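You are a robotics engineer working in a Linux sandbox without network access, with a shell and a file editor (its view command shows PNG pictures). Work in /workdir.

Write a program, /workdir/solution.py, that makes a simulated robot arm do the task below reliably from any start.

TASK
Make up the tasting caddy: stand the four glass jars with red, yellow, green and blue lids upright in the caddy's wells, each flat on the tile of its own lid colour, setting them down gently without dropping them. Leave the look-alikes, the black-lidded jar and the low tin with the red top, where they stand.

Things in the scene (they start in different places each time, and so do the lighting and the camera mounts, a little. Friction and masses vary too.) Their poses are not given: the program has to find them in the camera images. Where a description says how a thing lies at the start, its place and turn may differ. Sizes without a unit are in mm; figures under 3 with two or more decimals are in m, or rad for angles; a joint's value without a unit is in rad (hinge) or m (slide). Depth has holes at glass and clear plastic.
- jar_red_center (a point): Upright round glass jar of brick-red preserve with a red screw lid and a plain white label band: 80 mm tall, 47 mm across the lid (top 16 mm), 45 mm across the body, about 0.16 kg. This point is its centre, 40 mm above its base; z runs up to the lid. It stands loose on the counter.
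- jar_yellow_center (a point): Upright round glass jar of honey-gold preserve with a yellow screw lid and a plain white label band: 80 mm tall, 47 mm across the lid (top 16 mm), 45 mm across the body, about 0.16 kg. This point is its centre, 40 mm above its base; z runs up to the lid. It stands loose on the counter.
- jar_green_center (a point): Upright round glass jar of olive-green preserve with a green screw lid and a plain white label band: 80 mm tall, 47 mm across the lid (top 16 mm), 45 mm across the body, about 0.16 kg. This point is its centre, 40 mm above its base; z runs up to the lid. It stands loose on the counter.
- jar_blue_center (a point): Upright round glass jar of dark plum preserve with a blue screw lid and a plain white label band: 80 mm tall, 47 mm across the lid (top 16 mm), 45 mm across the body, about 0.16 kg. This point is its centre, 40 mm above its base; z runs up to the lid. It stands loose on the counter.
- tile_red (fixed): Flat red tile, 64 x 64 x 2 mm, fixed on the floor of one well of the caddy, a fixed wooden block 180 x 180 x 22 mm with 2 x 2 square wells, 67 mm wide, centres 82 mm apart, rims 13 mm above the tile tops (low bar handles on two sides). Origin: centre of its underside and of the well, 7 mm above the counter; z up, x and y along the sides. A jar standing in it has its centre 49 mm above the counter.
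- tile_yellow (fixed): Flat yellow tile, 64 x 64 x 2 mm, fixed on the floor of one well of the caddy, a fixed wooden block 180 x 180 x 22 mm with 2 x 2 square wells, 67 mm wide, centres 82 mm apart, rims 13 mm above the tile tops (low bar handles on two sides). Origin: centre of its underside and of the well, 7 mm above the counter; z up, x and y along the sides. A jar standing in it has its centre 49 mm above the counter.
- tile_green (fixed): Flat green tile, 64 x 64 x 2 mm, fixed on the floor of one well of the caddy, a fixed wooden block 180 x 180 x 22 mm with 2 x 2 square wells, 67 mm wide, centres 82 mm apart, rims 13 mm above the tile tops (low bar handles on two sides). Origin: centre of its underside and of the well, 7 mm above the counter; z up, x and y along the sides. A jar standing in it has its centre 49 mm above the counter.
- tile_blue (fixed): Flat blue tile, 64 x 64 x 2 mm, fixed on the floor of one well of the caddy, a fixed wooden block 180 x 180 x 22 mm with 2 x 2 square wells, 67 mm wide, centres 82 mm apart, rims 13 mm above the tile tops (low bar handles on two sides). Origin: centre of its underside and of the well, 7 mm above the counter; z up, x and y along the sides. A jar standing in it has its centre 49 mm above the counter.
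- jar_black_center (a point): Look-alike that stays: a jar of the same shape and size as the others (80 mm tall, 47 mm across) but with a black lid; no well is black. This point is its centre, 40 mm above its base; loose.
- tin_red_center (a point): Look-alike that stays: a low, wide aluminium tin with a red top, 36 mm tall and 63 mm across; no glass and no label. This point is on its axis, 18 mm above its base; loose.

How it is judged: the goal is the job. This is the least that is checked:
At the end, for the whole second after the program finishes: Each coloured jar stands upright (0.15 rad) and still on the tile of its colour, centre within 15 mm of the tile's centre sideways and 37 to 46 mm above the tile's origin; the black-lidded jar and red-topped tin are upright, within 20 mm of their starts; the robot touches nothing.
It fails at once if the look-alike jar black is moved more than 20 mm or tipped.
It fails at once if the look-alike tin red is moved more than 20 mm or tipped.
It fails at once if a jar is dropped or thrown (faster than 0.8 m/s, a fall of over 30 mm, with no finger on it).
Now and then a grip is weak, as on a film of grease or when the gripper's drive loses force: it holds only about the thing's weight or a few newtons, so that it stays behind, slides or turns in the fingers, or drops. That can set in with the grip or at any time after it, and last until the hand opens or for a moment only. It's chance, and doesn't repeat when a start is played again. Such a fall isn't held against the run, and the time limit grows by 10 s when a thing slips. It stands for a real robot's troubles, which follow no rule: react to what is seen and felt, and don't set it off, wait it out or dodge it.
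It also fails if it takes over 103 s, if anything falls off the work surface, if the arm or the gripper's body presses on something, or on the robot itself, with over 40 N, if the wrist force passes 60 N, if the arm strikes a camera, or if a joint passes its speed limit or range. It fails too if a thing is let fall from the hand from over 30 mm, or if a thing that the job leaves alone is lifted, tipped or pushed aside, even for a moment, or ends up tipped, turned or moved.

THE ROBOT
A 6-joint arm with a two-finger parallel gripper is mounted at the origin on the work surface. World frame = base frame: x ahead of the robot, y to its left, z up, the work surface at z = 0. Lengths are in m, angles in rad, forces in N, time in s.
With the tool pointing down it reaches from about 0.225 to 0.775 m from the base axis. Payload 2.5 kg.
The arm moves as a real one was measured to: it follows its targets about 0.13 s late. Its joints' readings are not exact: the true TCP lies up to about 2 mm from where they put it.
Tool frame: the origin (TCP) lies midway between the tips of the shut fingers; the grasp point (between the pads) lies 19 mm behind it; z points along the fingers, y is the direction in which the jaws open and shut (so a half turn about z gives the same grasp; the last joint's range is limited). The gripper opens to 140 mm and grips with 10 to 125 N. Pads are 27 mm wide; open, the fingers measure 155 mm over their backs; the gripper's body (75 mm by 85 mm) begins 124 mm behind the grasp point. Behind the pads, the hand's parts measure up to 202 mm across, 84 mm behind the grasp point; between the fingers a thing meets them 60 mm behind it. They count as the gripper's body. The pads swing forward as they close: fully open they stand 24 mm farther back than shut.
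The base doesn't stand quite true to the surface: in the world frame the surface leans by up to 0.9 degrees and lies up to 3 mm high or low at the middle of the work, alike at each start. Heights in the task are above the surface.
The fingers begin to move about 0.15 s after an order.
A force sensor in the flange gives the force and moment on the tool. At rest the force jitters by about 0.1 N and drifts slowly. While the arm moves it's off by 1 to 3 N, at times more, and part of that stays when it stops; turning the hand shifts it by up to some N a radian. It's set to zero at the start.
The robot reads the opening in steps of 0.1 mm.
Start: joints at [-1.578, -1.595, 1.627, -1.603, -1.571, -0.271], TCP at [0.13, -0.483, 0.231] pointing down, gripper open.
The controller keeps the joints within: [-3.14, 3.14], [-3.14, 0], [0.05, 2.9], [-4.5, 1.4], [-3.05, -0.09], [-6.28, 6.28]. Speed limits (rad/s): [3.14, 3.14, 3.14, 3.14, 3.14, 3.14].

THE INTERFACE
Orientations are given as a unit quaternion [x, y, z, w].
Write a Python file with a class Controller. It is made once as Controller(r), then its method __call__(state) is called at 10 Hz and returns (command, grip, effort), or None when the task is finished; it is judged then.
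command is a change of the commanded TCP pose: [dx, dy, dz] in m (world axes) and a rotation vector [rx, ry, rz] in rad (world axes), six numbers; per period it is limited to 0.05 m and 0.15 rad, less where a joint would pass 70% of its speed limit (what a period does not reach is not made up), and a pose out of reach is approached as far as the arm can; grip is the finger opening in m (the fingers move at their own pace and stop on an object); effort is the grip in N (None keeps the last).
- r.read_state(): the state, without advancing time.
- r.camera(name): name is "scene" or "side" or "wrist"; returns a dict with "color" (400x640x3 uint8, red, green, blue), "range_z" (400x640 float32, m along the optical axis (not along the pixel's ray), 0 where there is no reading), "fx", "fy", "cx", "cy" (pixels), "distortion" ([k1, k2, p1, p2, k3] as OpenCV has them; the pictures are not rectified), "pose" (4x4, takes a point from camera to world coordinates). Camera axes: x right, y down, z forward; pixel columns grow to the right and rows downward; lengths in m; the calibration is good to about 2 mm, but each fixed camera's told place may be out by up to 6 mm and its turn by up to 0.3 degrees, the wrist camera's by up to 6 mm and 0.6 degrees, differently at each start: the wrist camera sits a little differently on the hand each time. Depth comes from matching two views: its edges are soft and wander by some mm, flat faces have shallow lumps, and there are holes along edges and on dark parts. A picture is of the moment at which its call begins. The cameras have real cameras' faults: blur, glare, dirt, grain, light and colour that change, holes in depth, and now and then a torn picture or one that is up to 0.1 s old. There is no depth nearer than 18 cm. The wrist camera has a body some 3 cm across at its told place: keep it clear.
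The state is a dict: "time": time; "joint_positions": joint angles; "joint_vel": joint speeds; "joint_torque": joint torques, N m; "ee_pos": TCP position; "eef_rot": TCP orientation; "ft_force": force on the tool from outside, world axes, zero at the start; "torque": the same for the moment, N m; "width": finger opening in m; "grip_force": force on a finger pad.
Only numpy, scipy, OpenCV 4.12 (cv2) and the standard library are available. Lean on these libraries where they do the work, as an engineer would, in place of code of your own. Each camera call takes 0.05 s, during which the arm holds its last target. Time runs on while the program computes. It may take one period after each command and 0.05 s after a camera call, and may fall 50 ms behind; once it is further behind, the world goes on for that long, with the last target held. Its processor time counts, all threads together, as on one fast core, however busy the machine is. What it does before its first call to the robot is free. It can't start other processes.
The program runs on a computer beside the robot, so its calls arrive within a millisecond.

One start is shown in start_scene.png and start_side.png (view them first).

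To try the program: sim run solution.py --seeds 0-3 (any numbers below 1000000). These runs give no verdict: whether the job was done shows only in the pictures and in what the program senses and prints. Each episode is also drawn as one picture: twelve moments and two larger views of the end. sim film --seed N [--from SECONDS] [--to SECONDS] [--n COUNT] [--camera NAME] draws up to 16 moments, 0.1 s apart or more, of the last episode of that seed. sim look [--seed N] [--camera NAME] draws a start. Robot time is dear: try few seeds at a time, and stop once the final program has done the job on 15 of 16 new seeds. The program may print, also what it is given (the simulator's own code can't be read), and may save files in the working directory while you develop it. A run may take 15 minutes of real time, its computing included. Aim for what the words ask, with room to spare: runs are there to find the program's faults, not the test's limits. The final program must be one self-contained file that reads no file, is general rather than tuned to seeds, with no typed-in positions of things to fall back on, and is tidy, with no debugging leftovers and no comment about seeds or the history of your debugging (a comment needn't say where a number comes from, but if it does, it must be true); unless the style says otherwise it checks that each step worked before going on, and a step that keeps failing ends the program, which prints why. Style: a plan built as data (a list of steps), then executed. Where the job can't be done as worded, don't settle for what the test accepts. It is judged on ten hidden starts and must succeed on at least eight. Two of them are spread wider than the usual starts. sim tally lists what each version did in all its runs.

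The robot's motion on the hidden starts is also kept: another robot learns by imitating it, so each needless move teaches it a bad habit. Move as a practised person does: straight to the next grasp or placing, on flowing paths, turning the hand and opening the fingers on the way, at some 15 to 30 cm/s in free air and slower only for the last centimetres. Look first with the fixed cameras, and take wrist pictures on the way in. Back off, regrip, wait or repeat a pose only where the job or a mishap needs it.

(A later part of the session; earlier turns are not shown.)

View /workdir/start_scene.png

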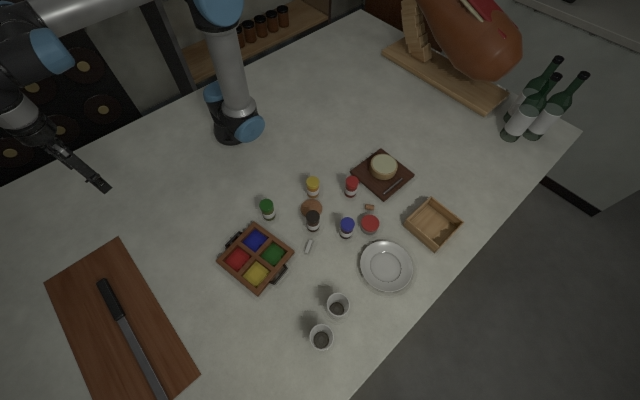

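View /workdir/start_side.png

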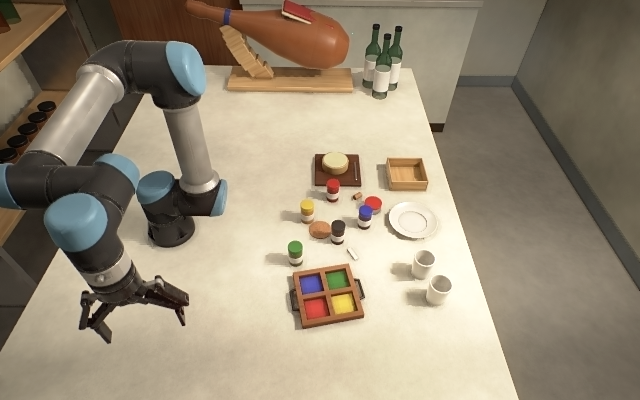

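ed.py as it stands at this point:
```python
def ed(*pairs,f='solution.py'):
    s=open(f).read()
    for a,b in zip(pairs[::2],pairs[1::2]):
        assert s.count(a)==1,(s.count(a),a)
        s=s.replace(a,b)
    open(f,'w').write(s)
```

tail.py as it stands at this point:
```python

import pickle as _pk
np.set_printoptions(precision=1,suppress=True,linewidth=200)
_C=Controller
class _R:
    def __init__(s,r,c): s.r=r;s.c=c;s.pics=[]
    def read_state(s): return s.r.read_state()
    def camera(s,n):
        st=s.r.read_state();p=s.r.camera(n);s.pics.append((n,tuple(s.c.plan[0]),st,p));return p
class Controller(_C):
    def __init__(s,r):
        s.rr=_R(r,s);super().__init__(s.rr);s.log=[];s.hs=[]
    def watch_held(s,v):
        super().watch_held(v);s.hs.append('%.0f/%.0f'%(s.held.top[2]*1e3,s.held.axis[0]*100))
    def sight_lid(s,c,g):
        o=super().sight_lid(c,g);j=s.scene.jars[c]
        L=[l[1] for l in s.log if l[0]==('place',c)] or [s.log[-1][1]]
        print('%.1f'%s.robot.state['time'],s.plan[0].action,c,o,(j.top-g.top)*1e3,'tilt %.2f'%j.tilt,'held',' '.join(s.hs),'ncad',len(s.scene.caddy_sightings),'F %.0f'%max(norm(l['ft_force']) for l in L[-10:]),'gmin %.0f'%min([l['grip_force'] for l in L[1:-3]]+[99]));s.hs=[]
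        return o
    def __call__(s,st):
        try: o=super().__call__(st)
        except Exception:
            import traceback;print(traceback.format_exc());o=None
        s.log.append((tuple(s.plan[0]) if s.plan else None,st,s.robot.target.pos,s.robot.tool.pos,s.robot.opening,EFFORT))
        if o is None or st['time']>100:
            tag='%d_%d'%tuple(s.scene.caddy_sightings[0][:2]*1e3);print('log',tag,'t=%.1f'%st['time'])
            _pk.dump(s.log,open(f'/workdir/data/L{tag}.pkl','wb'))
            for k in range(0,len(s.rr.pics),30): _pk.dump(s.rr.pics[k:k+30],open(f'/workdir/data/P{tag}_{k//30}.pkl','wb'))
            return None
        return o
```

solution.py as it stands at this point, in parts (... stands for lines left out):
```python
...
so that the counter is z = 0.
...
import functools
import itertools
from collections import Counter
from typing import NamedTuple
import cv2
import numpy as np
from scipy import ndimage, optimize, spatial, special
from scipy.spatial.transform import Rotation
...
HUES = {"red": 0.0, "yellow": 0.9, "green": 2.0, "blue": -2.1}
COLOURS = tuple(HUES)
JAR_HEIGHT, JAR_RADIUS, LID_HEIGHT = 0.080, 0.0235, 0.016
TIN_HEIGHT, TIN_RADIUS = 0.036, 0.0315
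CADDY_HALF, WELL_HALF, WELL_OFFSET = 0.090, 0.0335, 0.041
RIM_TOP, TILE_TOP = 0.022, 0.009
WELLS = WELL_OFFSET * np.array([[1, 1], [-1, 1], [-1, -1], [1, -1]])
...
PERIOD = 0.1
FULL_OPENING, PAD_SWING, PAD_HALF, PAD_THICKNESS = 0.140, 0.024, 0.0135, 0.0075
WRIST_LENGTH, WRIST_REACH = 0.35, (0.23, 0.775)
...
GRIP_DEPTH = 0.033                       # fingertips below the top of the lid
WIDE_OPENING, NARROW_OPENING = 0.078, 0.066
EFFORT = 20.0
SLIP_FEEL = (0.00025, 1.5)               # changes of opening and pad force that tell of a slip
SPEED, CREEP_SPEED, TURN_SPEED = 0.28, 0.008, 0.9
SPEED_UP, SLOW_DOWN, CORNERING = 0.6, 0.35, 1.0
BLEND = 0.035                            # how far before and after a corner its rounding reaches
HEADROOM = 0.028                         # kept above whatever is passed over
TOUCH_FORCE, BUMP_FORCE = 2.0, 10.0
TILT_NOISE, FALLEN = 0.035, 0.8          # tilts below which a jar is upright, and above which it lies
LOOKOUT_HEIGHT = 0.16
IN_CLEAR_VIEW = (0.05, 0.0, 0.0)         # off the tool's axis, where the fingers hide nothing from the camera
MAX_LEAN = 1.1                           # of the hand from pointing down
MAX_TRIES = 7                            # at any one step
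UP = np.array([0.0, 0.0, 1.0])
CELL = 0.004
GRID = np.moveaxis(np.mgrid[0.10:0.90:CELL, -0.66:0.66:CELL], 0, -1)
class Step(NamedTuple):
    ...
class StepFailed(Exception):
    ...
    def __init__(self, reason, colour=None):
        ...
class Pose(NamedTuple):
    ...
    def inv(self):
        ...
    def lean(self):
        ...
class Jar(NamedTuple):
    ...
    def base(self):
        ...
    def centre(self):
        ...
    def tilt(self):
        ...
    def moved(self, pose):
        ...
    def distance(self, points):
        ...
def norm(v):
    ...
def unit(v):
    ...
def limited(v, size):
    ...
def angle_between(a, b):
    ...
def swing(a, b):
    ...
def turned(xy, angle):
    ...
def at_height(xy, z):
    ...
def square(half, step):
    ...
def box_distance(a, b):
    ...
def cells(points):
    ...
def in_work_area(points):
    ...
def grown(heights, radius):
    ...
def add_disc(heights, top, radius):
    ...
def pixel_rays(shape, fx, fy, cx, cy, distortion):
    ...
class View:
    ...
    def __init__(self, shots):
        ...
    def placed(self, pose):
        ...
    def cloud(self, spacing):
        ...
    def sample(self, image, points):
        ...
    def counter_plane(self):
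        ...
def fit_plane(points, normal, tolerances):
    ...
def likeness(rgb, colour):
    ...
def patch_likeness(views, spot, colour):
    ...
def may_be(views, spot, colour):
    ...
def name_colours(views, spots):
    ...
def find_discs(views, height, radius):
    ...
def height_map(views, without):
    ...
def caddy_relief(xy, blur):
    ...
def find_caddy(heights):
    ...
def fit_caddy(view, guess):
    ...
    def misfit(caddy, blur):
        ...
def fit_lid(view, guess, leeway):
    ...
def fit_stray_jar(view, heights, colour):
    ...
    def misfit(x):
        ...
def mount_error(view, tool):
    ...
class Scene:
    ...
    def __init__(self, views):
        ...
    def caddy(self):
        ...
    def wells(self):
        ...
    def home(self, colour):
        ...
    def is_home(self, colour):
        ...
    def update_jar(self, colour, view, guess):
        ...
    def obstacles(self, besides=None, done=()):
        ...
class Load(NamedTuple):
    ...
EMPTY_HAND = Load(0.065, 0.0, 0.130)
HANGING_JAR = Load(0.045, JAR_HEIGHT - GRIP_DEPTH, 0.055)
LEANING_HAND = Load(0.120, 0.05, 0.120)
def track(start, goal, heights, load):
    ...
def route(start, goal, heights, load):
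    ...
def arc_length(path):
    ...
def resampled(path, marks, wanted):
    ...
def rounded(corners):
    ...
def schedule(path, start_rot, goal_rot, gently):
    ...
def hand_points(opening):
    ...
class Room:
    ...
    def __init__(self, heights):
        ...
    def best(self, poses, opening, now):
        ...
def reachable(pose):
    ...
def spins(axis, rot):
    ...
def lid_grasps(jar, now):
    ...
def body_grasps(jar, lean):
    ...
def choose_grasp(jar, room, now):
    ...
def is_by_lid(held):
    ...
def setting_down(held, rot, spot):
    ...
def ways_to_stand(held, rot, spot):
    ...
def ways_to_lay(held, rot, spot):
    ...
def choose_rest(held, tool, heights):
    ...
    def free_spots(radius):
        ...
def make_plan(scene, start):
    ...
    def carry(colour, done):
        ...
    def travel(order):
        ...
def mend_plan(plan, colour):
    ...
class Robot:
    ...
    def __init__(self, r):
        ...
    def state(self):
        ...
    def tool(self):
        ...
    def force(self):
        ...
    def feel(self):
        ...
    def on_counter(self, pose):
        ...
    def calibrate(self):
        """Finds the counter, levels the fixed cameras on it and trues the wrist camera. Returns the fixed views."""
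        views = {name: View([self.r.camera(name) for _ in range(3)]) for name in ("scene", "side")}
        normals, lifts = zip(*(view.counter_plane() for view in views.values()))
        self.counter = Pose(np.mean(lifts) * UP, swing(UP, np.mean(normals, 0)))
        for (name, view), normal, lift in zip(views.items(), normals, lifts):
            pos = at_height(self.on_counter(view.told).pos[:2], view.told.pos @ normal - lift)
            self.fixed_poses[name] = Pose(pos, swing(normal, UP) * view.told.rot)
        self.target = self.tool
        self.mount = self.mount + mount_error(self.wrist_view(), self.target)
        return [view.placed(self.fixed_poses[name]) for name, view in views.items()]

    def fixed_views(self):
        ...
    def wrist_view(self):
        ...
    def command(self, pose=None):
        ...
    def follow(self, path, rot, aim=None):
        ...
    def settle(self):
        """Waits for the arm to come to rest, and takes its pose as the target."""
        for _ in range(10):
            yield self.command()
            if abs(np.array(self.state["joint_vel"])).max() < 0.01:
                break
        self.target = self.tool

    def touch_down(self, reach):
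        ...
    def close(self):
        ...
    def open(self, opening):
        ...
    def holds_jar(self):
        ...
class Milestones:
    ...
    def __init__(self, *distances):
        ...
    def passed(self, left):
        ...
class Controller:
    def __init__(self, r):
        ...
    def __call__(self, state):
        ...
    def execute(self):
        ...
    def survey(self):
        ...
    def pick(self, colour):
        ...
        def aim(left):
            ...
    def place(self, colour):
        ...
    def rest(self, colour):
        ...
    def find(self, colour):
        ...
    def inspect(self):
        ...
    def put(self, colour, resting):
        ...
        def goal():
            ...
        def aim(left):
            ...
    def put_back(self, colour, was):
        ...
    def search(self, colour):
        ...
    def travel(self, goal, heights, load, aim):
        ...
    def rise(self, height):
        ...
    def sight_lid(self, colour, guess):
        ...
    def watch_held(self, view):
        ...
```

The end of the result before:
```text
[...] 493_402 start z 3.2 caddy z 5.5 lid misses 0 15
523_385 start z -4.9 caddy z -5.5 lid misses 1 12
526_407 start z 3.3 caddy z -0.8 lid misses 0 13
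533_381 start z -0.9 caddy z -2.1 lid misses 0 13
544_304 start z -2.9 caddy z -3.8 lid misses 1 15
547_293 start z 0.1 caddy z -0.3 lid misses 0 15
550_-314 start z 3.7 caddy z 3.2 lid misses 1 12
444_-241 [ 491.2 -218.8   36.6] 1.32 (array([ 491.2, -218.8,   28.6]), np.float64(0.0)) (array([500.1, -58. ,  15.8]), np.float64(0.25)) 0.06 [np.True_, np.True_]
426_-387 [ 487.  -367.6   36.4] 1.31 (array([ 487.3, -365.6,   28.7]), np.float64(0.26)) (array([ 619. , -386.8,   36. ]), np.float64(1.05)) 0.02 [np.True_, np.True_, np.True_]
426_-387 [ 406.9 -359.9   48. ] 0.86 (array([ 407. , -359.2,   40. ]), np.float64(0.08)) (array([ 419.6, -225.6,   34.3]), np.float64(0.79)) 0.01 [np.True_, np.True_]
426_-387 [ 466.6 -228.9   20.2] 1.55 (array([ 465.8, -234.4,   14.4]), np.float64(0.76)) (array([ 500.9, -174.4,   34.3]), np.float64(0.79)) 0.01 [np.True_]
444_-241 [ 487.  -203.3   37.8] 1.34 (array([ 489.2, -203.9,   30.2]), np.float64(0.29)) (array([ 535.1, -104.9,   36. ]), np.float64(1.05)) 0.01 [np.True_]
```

```bash
cd /workdir; python3 - <<'E'
from ed import ed
ed("""        self.target = self.tool
        self.mount = self.mount + mount_error(self.wrist_view(), self.target)
""","""        wrist = self.wrist_view()
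        shift = mount_error(wrist, wrist.tool)
        z = wrist.cloud(0.005)[:, 2] + wrist.tool.rot.apply(shift)[2]
        self.mount = self.mount + shift
        self.counter = Pose(self.counter.pos + np.median(z[abs(z) < 0.012]) * UP, self.counter.rot)
        self.target = self.tool
""")
ed("    def watch_held(s,v):","""    def pick(s,c):
        global fit_lid
        f=fit_lid;h=[]
        def g(*a): o=f(*a);h.append('+' if o else '-');return o
        fit_lid=g
        try: yield from super().pick(c)
        finally: fit_lid=f;s.hs.append(''.join(h))
    def watch_held(s,v):""",f='tail.py')
E
(cat solution.py tail.py inj.py; echo "MODES=['lift','mid','rim','no']") > dev.py; time sim run dev.py --seeds 12-13
```

```text
seed 12: ran (64.77 s, 1.57 s of it while the program computed)
  peaks (forces smoothed over 0.04 s; joint_speed as a share of its limit): {'wrist_N': 13.66, 'joint_speed': 0.31}
  printed:
    INJECT lift yellow 5.0
    5.8 s: place failed: the yellow jar slid in the fingers as it was lifted
    6.2 find yellow True [-1.  -0.4  1.5] tilt 0.00 held -++ -30/0 -20/0 -4/0 ncad 1 F 3 gmin 0
    10.7 place yellow True [ 0.4 -0.7  0.9] tilt 0.00 held + -33/0 -33/0 -33/0 -33/0 -33/0 ncad 5 F 12 gmin 0
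    INJECT mid blue 14.1
    14.8 s: place failed: the blue jar slipped out of the fingers
    15.3 find blue False [-1.3  2.7 27.2] tilt 0.08 held -++ -33/0 -25/0 -1/-8 ncad 6 F 4 gmin 0
    25.0 find blue False [ 0. -0. 13.] tilt 0.00 held  ncad 6 F 4 gmin 0
    33.2 place blue True [-0.   0.6  0.4] tilt 0.00 held +++ -33/-0 -33/-0 -33/-0 -33/-0 -33/-0 ncad 10 F 12 gmin 0
    INJECT rim red 36.6
    37.2 s: place failed: the red jar slipped out of the fingers
    37.8 find red False [-0.   0.  42.4] tilt 0.00 held +++ -33/0 -33/0 -33/0 -25/0 -25/0 ncad 14 F 4 gmin 20
    47.6 find red False [ 0.  -0.  13.1] tilt 0.00 held  ncad 14 F 4 gmin 20
    55.2 place red True [0.8 0.2 0. ] tilt 0.00 held +++ -33/0 -33/0 -33/0 -33/0 -33/0 ncad 18 F 14 gmin 0
    INJECT no green 58.4
    62.2 place green True [0.8 1.1 0.3] tilt 0.00 held +++ -33/0 -33/0 -33/0 -33/0 -33/0 ncad 20 F 11 gmin 20
    All four jars stand on their tiles.
    log 444_-241 t=63.2
seed 13: ran (65.47 s, 1.27 s of it while the program computed)
  peaks (forces smoothed over 0.04 s; joint_speed as a share of its limit): {'wrist_N': 14.52, 'joint_speed': 0.35}
  printed:
    INJECT lift blue 5.1
    5.9 s: place failed: the blue jar slid in the fingers as it was lifted
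    6.3 find blue True [-0.8  0.6 -0.7] tilt 0.00 held +++ -30/0 -20/0 -4/0 ncad 1 F 3 gmin 0
    12.2 place blue True [ 0.3  0.5 -1. ] tilt 0.00 held + -33/0 -33/0 -33/0 -33/0 -33/0 ncad 5 F 12 gmin 0
    INJECT mid yellow 16.0
    16.6 s: place failed: the yellow jar slipped out of the fingers
    17.2 find yellow False [-0.   0.  54.1] tilt 0.00 held +++ -33/0 -25/0 -25/0 ncad 7 F 4 gmin 20
    28.3 find yellow False [ 0.  -0.  13.2] tilt 0.00 held  ncad 7 F 4 gmin 20
    36.1 place yellow True [ 1.   0.5 -0.9] tilt 0.00 held +++ -33/0 -33/0 -33/0 -33/0 -33/0 ncad 11 F 8 gmin 0
    INJECT rim green 40.6
    41.3 s: place failed: the green jar slipped out of the fingers
    41.9 find green False [-0.3 -2.  18.8] tilt 0.05 held -++ -33/0 -33/0 -33/0 -33/0 -1/5 ncad 14 F 4 gmin 0
    49.5 find green True [0.9 2.  0.1] tilt 0.00 held  ncad 14 F 4 gmin 0
    55.6 place green True [-0.9  0.4 -1. ] tilt 0.00 held +++ -33/0 -33/0 -33/0 -33/0 -33/0 ncad 18 F 15 gmin 0
    INJECT no red 59.0
    62.9 place red True [ 1.5  1.3 -1. ] tilt 0.00 held +++ -33/-0 -33/-0 -33/-0 -33/-0 -33/-0 ncad 22 F 9 gmin 20
    All four jars stand on their tiles.
    log 426_-387 t=63.9
seed 12 drawn, picture: /workdir/pics/film_30_12.png
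seed 13 drawn, picture: /workdir/pics/film_30_13.png
2 run

real	2m13.088s
user	0m0.037s
sys	0m0.004s
```

View /workdir/pics/film_30_12.png

```bash
cd /workdir; sed -n '/^# -* execution/,$p' solution.py
```

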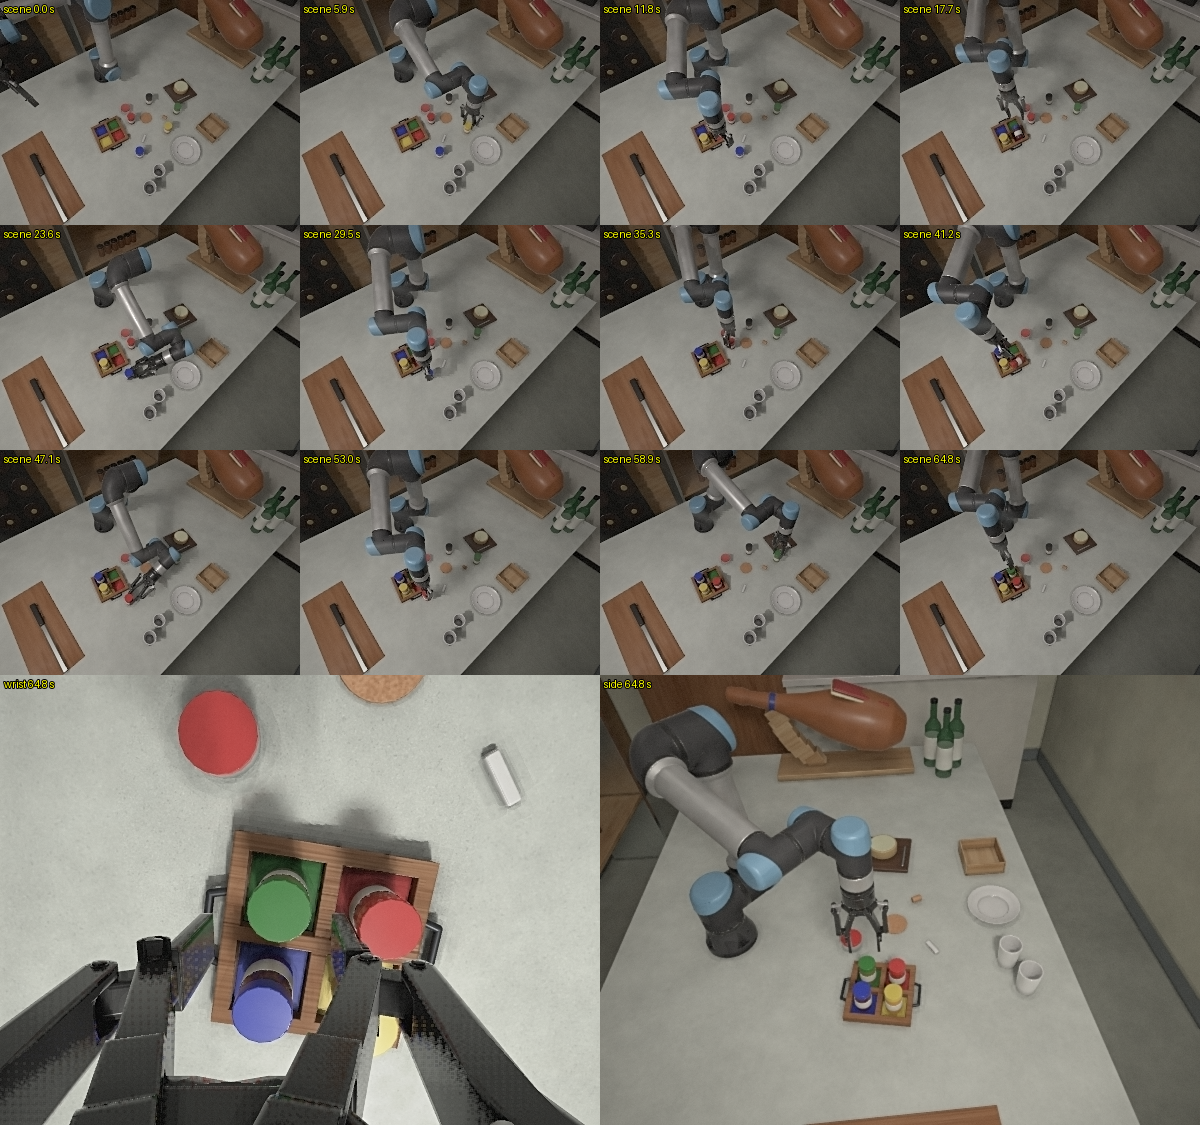

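```text
# ----------------------------------------------------------------------------------- execution

class Robot:
    """The arm and its cameras, in the counter frame. Its generators yield one command per period."""

    def __init__(self, r):
        self.r = r
        self.counter = Pose(np.zeros(3), Rotation.identity())
        self.mount = np.zeros(3)
        self.fixed_poses = {}
        self.target = None
        self.opening = FULL_OPENING

    @property
    def state(self):
        return self.r.read_state()

    @property
    def tool(self):
        state = self.state
        return self.on_counter(Pose(np.array(state["ee_pos"]), Rotation.from_quat(state["eef_rot"])))

    @property
    def force(self):
        return np.array(self.state["ft_force"])

    @property
    def feel(self):
        state = self.state
        return np.array([state["width"], state["grip_force"]])

    def on_counter(self, pose):
        back = self.counter.rot.inv()
        return Pose(back.apply(pose.pos - self.counter.pos), back * pose.rot)

    def calibrate(self):
        """Finds the counter, levels the fixed cameras on it and trues the wrist camera. Returns the fixed views."""
        views = {name: View([self.r.camera(name) for _ in range(3)]) for name in ("scene", "side")}
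        normals, lifts = zip(*(view.counter_plane() for view in views.values()))
        self.counter = Pose(np.mean(lifts) * UP, swing(UP, np.mean(normals, 0)))
        for (name, view), normal, lift in zip(views.items(), normals, lifts):
            pos = at_height(self.on_counter(view.told).pos[:2], view.told.pos @ normal - lift)
            self.fixed_poses[name] = Pose(pos, swing(normal, UP) * view.told.rot)
        wrist = self.wrist_view()
        shift = mount_error(wrist, wrist.tool)
        z = wrist.cloud(0.005)[:, 2] + wrist.tool.rot.apply(shift)[2]
        self.mount = self.mount + shift
        self.counter = Pose(self.counter.pos + np.median(z[abs(z) < 0.012]) * UP, self.counter.rot)
        self.target = self.tool
        return [view.placed(self.fixed_poses[name]) for name, view in views.items()]

    def fixed_views(self):
        return (View([self.r.camera(name)]).placed(pose) for name, pose in self.fixed_poses.items())

    def wrist_view(self):
        """A wrist picture; its `tool` is the tool's pose when it was taken."""
        tool = self.tool
        view = View([self.r.camera("wrist")])
        view.tool, told = tool, self.on_counter(view.told)
        return view.placed(Pose(told.pos + tool.rot.apply(self.mount), told.rot))

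    def command(self, pose=None):
        """The command that moves the target to `pose`, or holds it."""
        pose = pose or self.target
        change = [pose.pos - self.target.pos, (pose.rot * self.target.rot.inv()).as_rotvec()]
        self.target = pose
        return self.counter.rot.apply(change).ravel(), self.opening, EFFORT

    def follow(self, path, rot, aim=None):
        """Runs along a path. Returns True at its end, or False if it was bumped or called off.

        `aim(left)` is asked each period for the latest goal, and the path is eased over to it;
        an answer of None calls the move off.
        """
        shift, twist, free = np.zeros(3), np.zeros(3), norm(self.force)
        for pose, left in schedule(path, self.target.rot, rot, gently=self.holds_jar()):
            goal = aim(left) if aim else Pose(path[-1], rot)
            if goal is None:
                return False
            wanted_shift, wanted_twist = goal.pos - path[-1], (goal.rot * rot.inv()).as_rotvec()
            while True:
                if norm(self.force) > free + BUMP_FORCE:
                    yield self.command(self.tool)
                    return False
                shift = shift + limited(wanted_shift - shift, 0.008)
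                twist = twist + limited(wanted_twist - twist, 0.035)
                yield self.command(Pose(pose.pos + shift, Rotation.from_rotvec(twist) * pose.rot))
                if norm(wanted_shift - shift) < 0.001 and norm(wanted_twist - twist) < 0.01:
                    break
        return True

    def settle(self):
        """Waits for the arm to come to rest, and takes its pose as the target."""
        for _ in range(10):
            yield self.command()
            if abs(np.array(self.state["joint_vel"])).max() < 0.01:
                break
        self.target = self.tool

    def touch_down(self, reach):
        """Creeps down until the load is taken, or by `reach` at most."""
        free = [self.force[2]]
        for _ in range(round(reach / (CREEP_SPEED * PERIOD))):
            yield self.command(Pose(self.target.pos - CREEP_SPEED * PERIOD * UP, self.target.rot))
            if self.force[2] > min(np.median(free) + TOUCH_FORCE, BUMP_FORCE):
                resting = at_height(self.target.pos[:2], self.tool.pos[2] - 0.0004)
                yield self.command(Pose(resting, self.target.rot))
                return
            free.append(self.force[2])

    def close(self):
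        self.opening = 0.0
        for _ in range(9):
            yield self.command()
            if self.holds_jar() and self.state["grip_force"] > 0.6 * EFFORT:
                return True
        return False

    def open(self, opening):
        self.opening = opening
        for _ in range(10):
            if self.state["width"] > opening - 0.008:
                return
            yield self.command()

    def holds_jar(self):
        return abs(self.state["width"] - 2 * JAR_RADIUS) < 0.007


class Milestones:
    """Distances from a goal; `passed` is true once for each as the hand comes nearer."""

    def __init__(self, *distances):
        self.ahead = distances

    def passed(self, left):
        before, self.ahead = self.ahead, [d for d in self.ahead if d < left]
        return len(self.ahead) < len(before)


class Controller:
    def __init__(self, r):
        self.robot = Robot(r)
        self.scene = None
        self.held = None                 # the jar in the fingers, in the tool frame
        self.plan = [Step("survey")]
        self.commands = self.execute()

    def __call__(self, state):
        return next(self.commands, None)

    def execute(self):
        tries, trouble = Counter(), None
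        while self.plan:
            step = self.plan[0]
            tries[step] += 1
            if tries[step] > MAX_TRIES:
                print(f"Giving up after {MAX_TRIES} tries at '{step.action}': {trouble}")
                return
            try:
                action = getattr(self, step.action)
                yield from action(step.colour) if step.colour else action()
                self.plan.pop(0)
            except StepFailed as failure:
                trouble = str(failure)
                print(f"{self.robot.state['time']:.1f} s: {step.action} failed: {trouble}")
                if failure.colour:
                    self.plan = mend_plan(self.plan, failure.colour)
        print("All four jars stand on their tiles.")

    def survey(self):
        """Looks with the fixed cameras and lays out the rest of the plan."""
        self.scene = Scene(self.robot.calibrate())
        self.plan += make_plan(self.scene, self.robot.target.pos)
        yield self.robot.command()

    def pick(self, colour):
        """Reaches for the jar and grips it. One that cannot be taken by its lid gets a regrip planned."""
        robot, scene = self.robot, self.scene
        if scene.is_home(colour):
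            return
        jar, start = scene.jars[colour], robot.target
        choice = choose_grasp(jar, Room(scene.obstacles(colour)), start.rot)
        if choice is None:
            raise StepFailed(f"the hand cannot get at the {colour} jar", colour)
        grasp, opening = choice
        by_lid = is_by_lid(jar.moved(grasp.inv()))
        looks = Milestones(0.095, 0.07, 0.045)
        tops = [jar.top]

        def aim(left):
            if norm(robot.target.pos - start.pos) > GRIP_DEPTH or left < 0.1:
                robot.opening = opening
            if by_lid and looks.passed(left):
                if seen := fit_lid(robot.wrist_view(), scene.jars[colour], 0.025):
                    tops.append(seen.top)
                    scene.jars[colour] = Jar(np.median(tops, 0), jar.axis)
                elif not looks.ahead and len(tops) == 1:
                    raise StepFailed(f"the {colour} jar is not where it was", colour)
            return Pose(grasp.pos + scene.jars[colour].top - jar.top, grasp.rot)

        if not (yield from self.travel(grasp, scene.obstacles(), EMPTY_HAND, aim)):
            raise StepFailed(f"the hand met something on its way to the {colour} jar", colour)
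        if not (yield from robot.close()):
            raise StepFailed(f"no firm grip on the {colour} jar", colour)
        top, axis = scene.jars[colour].moved(robot.tool.inv())
        self.held = Jar(top * [1, 0, 1], unit(axis * [1, 0, 1]))      # the pads centre it
        if not by_lid:
            self.plan[1:1] = [Step(action, colour) for action in ("rest", "find", "pick")]

    def place(self, colour):
        """Sets the held jar on its tile and checks that it stands flat there."""
        scene, now = self.scene, self.robot.target.rot
        if self.held:
            ways = ways_to_stand(self.held, now, scene.home(colour).base)
            pose = Room(scene.obstacles(colour)).best(ways, NARROW_OPENING, now)
            if pose is None:
                raise StepFailed(f"the hand cannot get at the {colour} well")
            yield from self.put(colour, lambda: setting_down(self.held, pose.rot, scene.home(colour).base))
            if not self.sight_lid(colour, scene.home(colour)):
                raise StepFailed(f"the {colour} jar is not seen in its well", colour)
        if not scene.is_home(colour):
            raise StepFailed(f"the {colour} jar is not flat on its tile", colour)

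    def rest(self, colour):
        """Puts a jar that was picked up fallen on the counter, for a better grip."""
        pose = choose_rest(self.held, self.robot.target, self.scene.obstacles(colour))
        if pose is None:
            raise StepFailed(f"there is no room to stand the {colour} jar up")
        yield from self.put(colour, lambda: pose)

    def find(self, colour):
        """After a mishap: finds the jar again, from where the hand is if it can."""
        robot, scene = self.robot, self.scene
        self.held = None
        yield from robot.open(NARROW_OPENING)
        yield from robot.settle()
        standing = Jar(at_height(scene.jars[colour].centre[:2], JAR_HEIGHT), UP)
        if not (self.sight_lid(colour, standing) and scene.jars[colour].tilt < TILT_NOISE):
            yield from self.search(colour)

    def inspect(self):
        """Lifts the hand clear and checks that no jar has left its well since it was seen there."""
        yield from self.rise(EMPTY_HAND.cruise + 0.02)
        views = [*self.robot.fixed_views(), self.robot.wrist_view()]
        for colour, jar in self.scene.jars.items():
            patch = jar.top + at_height(square(0.009, 0.003), 0.0)
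            offsets = np.array([np.median(view.sample(view.points, patch)[..., 2]) for view in views]) - jar.top[2]
            gone = (offsets < -0.035).any() and not (abs(offsets) < 0.02).any()
            if gone or not self.scene.is_home(colour):
                raise StepFailed(f"the {colour} jar is no longer in its well", colour)

    def put(self, colour, resting):
        """Carries the held jar to the tool pose `resting()`, sets it down and lets go."""
        robot, scene = self.robot, self.scene
        start, gripped, feel = robot.target, self.held, robot.feel
        was = gripped.moved(start)
        by_lid = is_by_lid(gripped)
        hover = 0.002 if by_lid else 0.008
        rising, nearing = Milestones(0.0), Milestones(0.13, 0.085, 0.05, 0.02)
        stays_behind = False

        def goal():
            pos, rot = resting()
            return Pose(pos + hover * UP, rot)

        def aim(left):
            nonlocal feel, stays_behind
            if not robot.holds_jar():
                raise StepFailed(f"the {colour} jar slipped out of the fingers", colour)
            stirred, feel = (abs(robot.feel - feel) > SLIP_FEEL).any(), robot.feel
            lift_off, near = rising.passed(start.pos[2] + 0.006 - robot.tool.pos[2]), nearing.passed(left)
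            if by_lid and (lift_off or near or stirred):
                view = robot.wrist_view()
                self.watch_held(view)
                stays_behind = lift_off and was.base[2] < RIM_TOP and self.held.top[2] - gripped.top[2] > 0.005
                if near and (caddy := fit_caddy(view, scene.caddy)) is not None:
                    scene.caddy_sightings.append(caddy)
            scene.jars[colour] = self.held.moved(robot.tool)
            return None if stays_behind else goal()

        if not (yield from self.travel(goal(), scene.obstacles(colour), HANGING_JAR, aim)):
            if stays_behind:
                yield from self.put_back(colour, was)
                raise StepFailed(f"the {colour} jar slid in the fingers as it was lifted", colour)
            yield from self.rise(robot.target.pos[2] + 0.02)
            raise StepFailed(f"the {colour} jar met something on its way")
        yield from robot.touch_down(2 * hover + 0.006)
        self.held = None
        yield from robot.open(NARROW_OPENING)

    def put_back(self, colour, was):
        """Lowers a jar that has only just been lifted to where it was, if it is still in the fingers."""
        robot = self.robot
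        self.scene.jars[colour] = was
        yield from robot.settle()
        if robot.holds_jar():
            self.watch_held(robot.wrist_view())
            pos, rot = robot.target
            way = was.base + 0.002 * UP - self.held.moved(robot.target).base
            if way[2] < 0 and (yield from robot.follow(rounded([pos, pos + way]), rot)):
                yield from robot.touch_down(0.005)

    def search(self, colour):
        """Looks for a lost jar with all cameras, then watches it from above until it is still."""
        robot, scene = self.robot, self.scene
        yield from self.rise(LOOKOUT_HEIGHT)
        heights = scene.obstacles(colour)
        for view in itertools.chain([robot.wrist_view()], robot.fixed_views()):
            if jar := fit_stray_jar(view, heights, colour):
                scene.jars[colour] = jar
                break
        level = swing(robot.target.rot.apply(UP), -UP) * robot.target.rot
        for _ in range(15):
            last = scene.jars[colour]
            lookout = at_height(limited((last.centre - level.apply(IN_CLEAR_VIEW))[:2], WRIST_REACH[1] - 0.04),
                                LOOKOUT_HEIGHT)
            if norm(lookout - robot.target.pos) > 0.04 or (level * robot.target.rot.inv()).magnitude() > 0.1:
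                yield from robot.follow(rounded([robot.target.pos, lookout]), level)
            yield from robot.settle()
            view = robot.wrist_view()
            for other in set(COLOURS) - {colour}:
                scene.update_jar(other, view, scene.jars[other])
            jar = fit_stray_jar(view, scene.obstacles(colour), colour)
            if jar is None:
                raise StepFailed(f"the {colour} jar is not to be seen", colour)
            scene.jars[colour] = jar
            if norm(jar.centre - last.centre) < 0.002:
                return
        raise StepFailed(f"the {colour} jar does not come to rest", colour)

    def travel(self, goal, heights, load, aim):
        now = self.robot.target
        if max(now.lean, goal.lean) > 0.2:
            load = LEANING_HAND
        if load is EMPTY_HAND and norm((goal.pos - now.pos)[:2]) < 0.01:
            return self.robot.follow(rounded([now.pos, goal.pos]), goal.rot, aim)
        return self.robot.follow(route(now.pos, goal.pos, heights, load), goal.rot, aim)

    def rise(self, height):
        pos, rot = self.robot.target
        if height > pos[2] + 0.002:
            yield from self.robot.follow(rounded([pos, at_height(pos[:2], height)]), rot)

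    def sight_lid(self, colour, guess):
        """Updates the jar from the wrist camera; a picture that does not show it is taken once more."""
        return any(self.scene.update_jar(colour, self.robot.wrist_view(), guess) for _ in range(2))

    def watch_held(self, view):
        """Takes note if the jar has slid or turned in the fingers."""
        if seen := fit_lid(view, self.held.moved(view.tool), GRIP_DEPTH):
            top, axis = seen.moved(view.tool.inv())
            has_turned = angle_between(axis, self.held.axis) > TILT_NOISE
            if has_turned or abs(top[2] - self.held.top[2]) > 0.001 or norm(top - self.held.top) > 0.004:
                self.held = Jar(top, unit(axis * [1, 0, 1]) if has_turned else self.held.axis)
```

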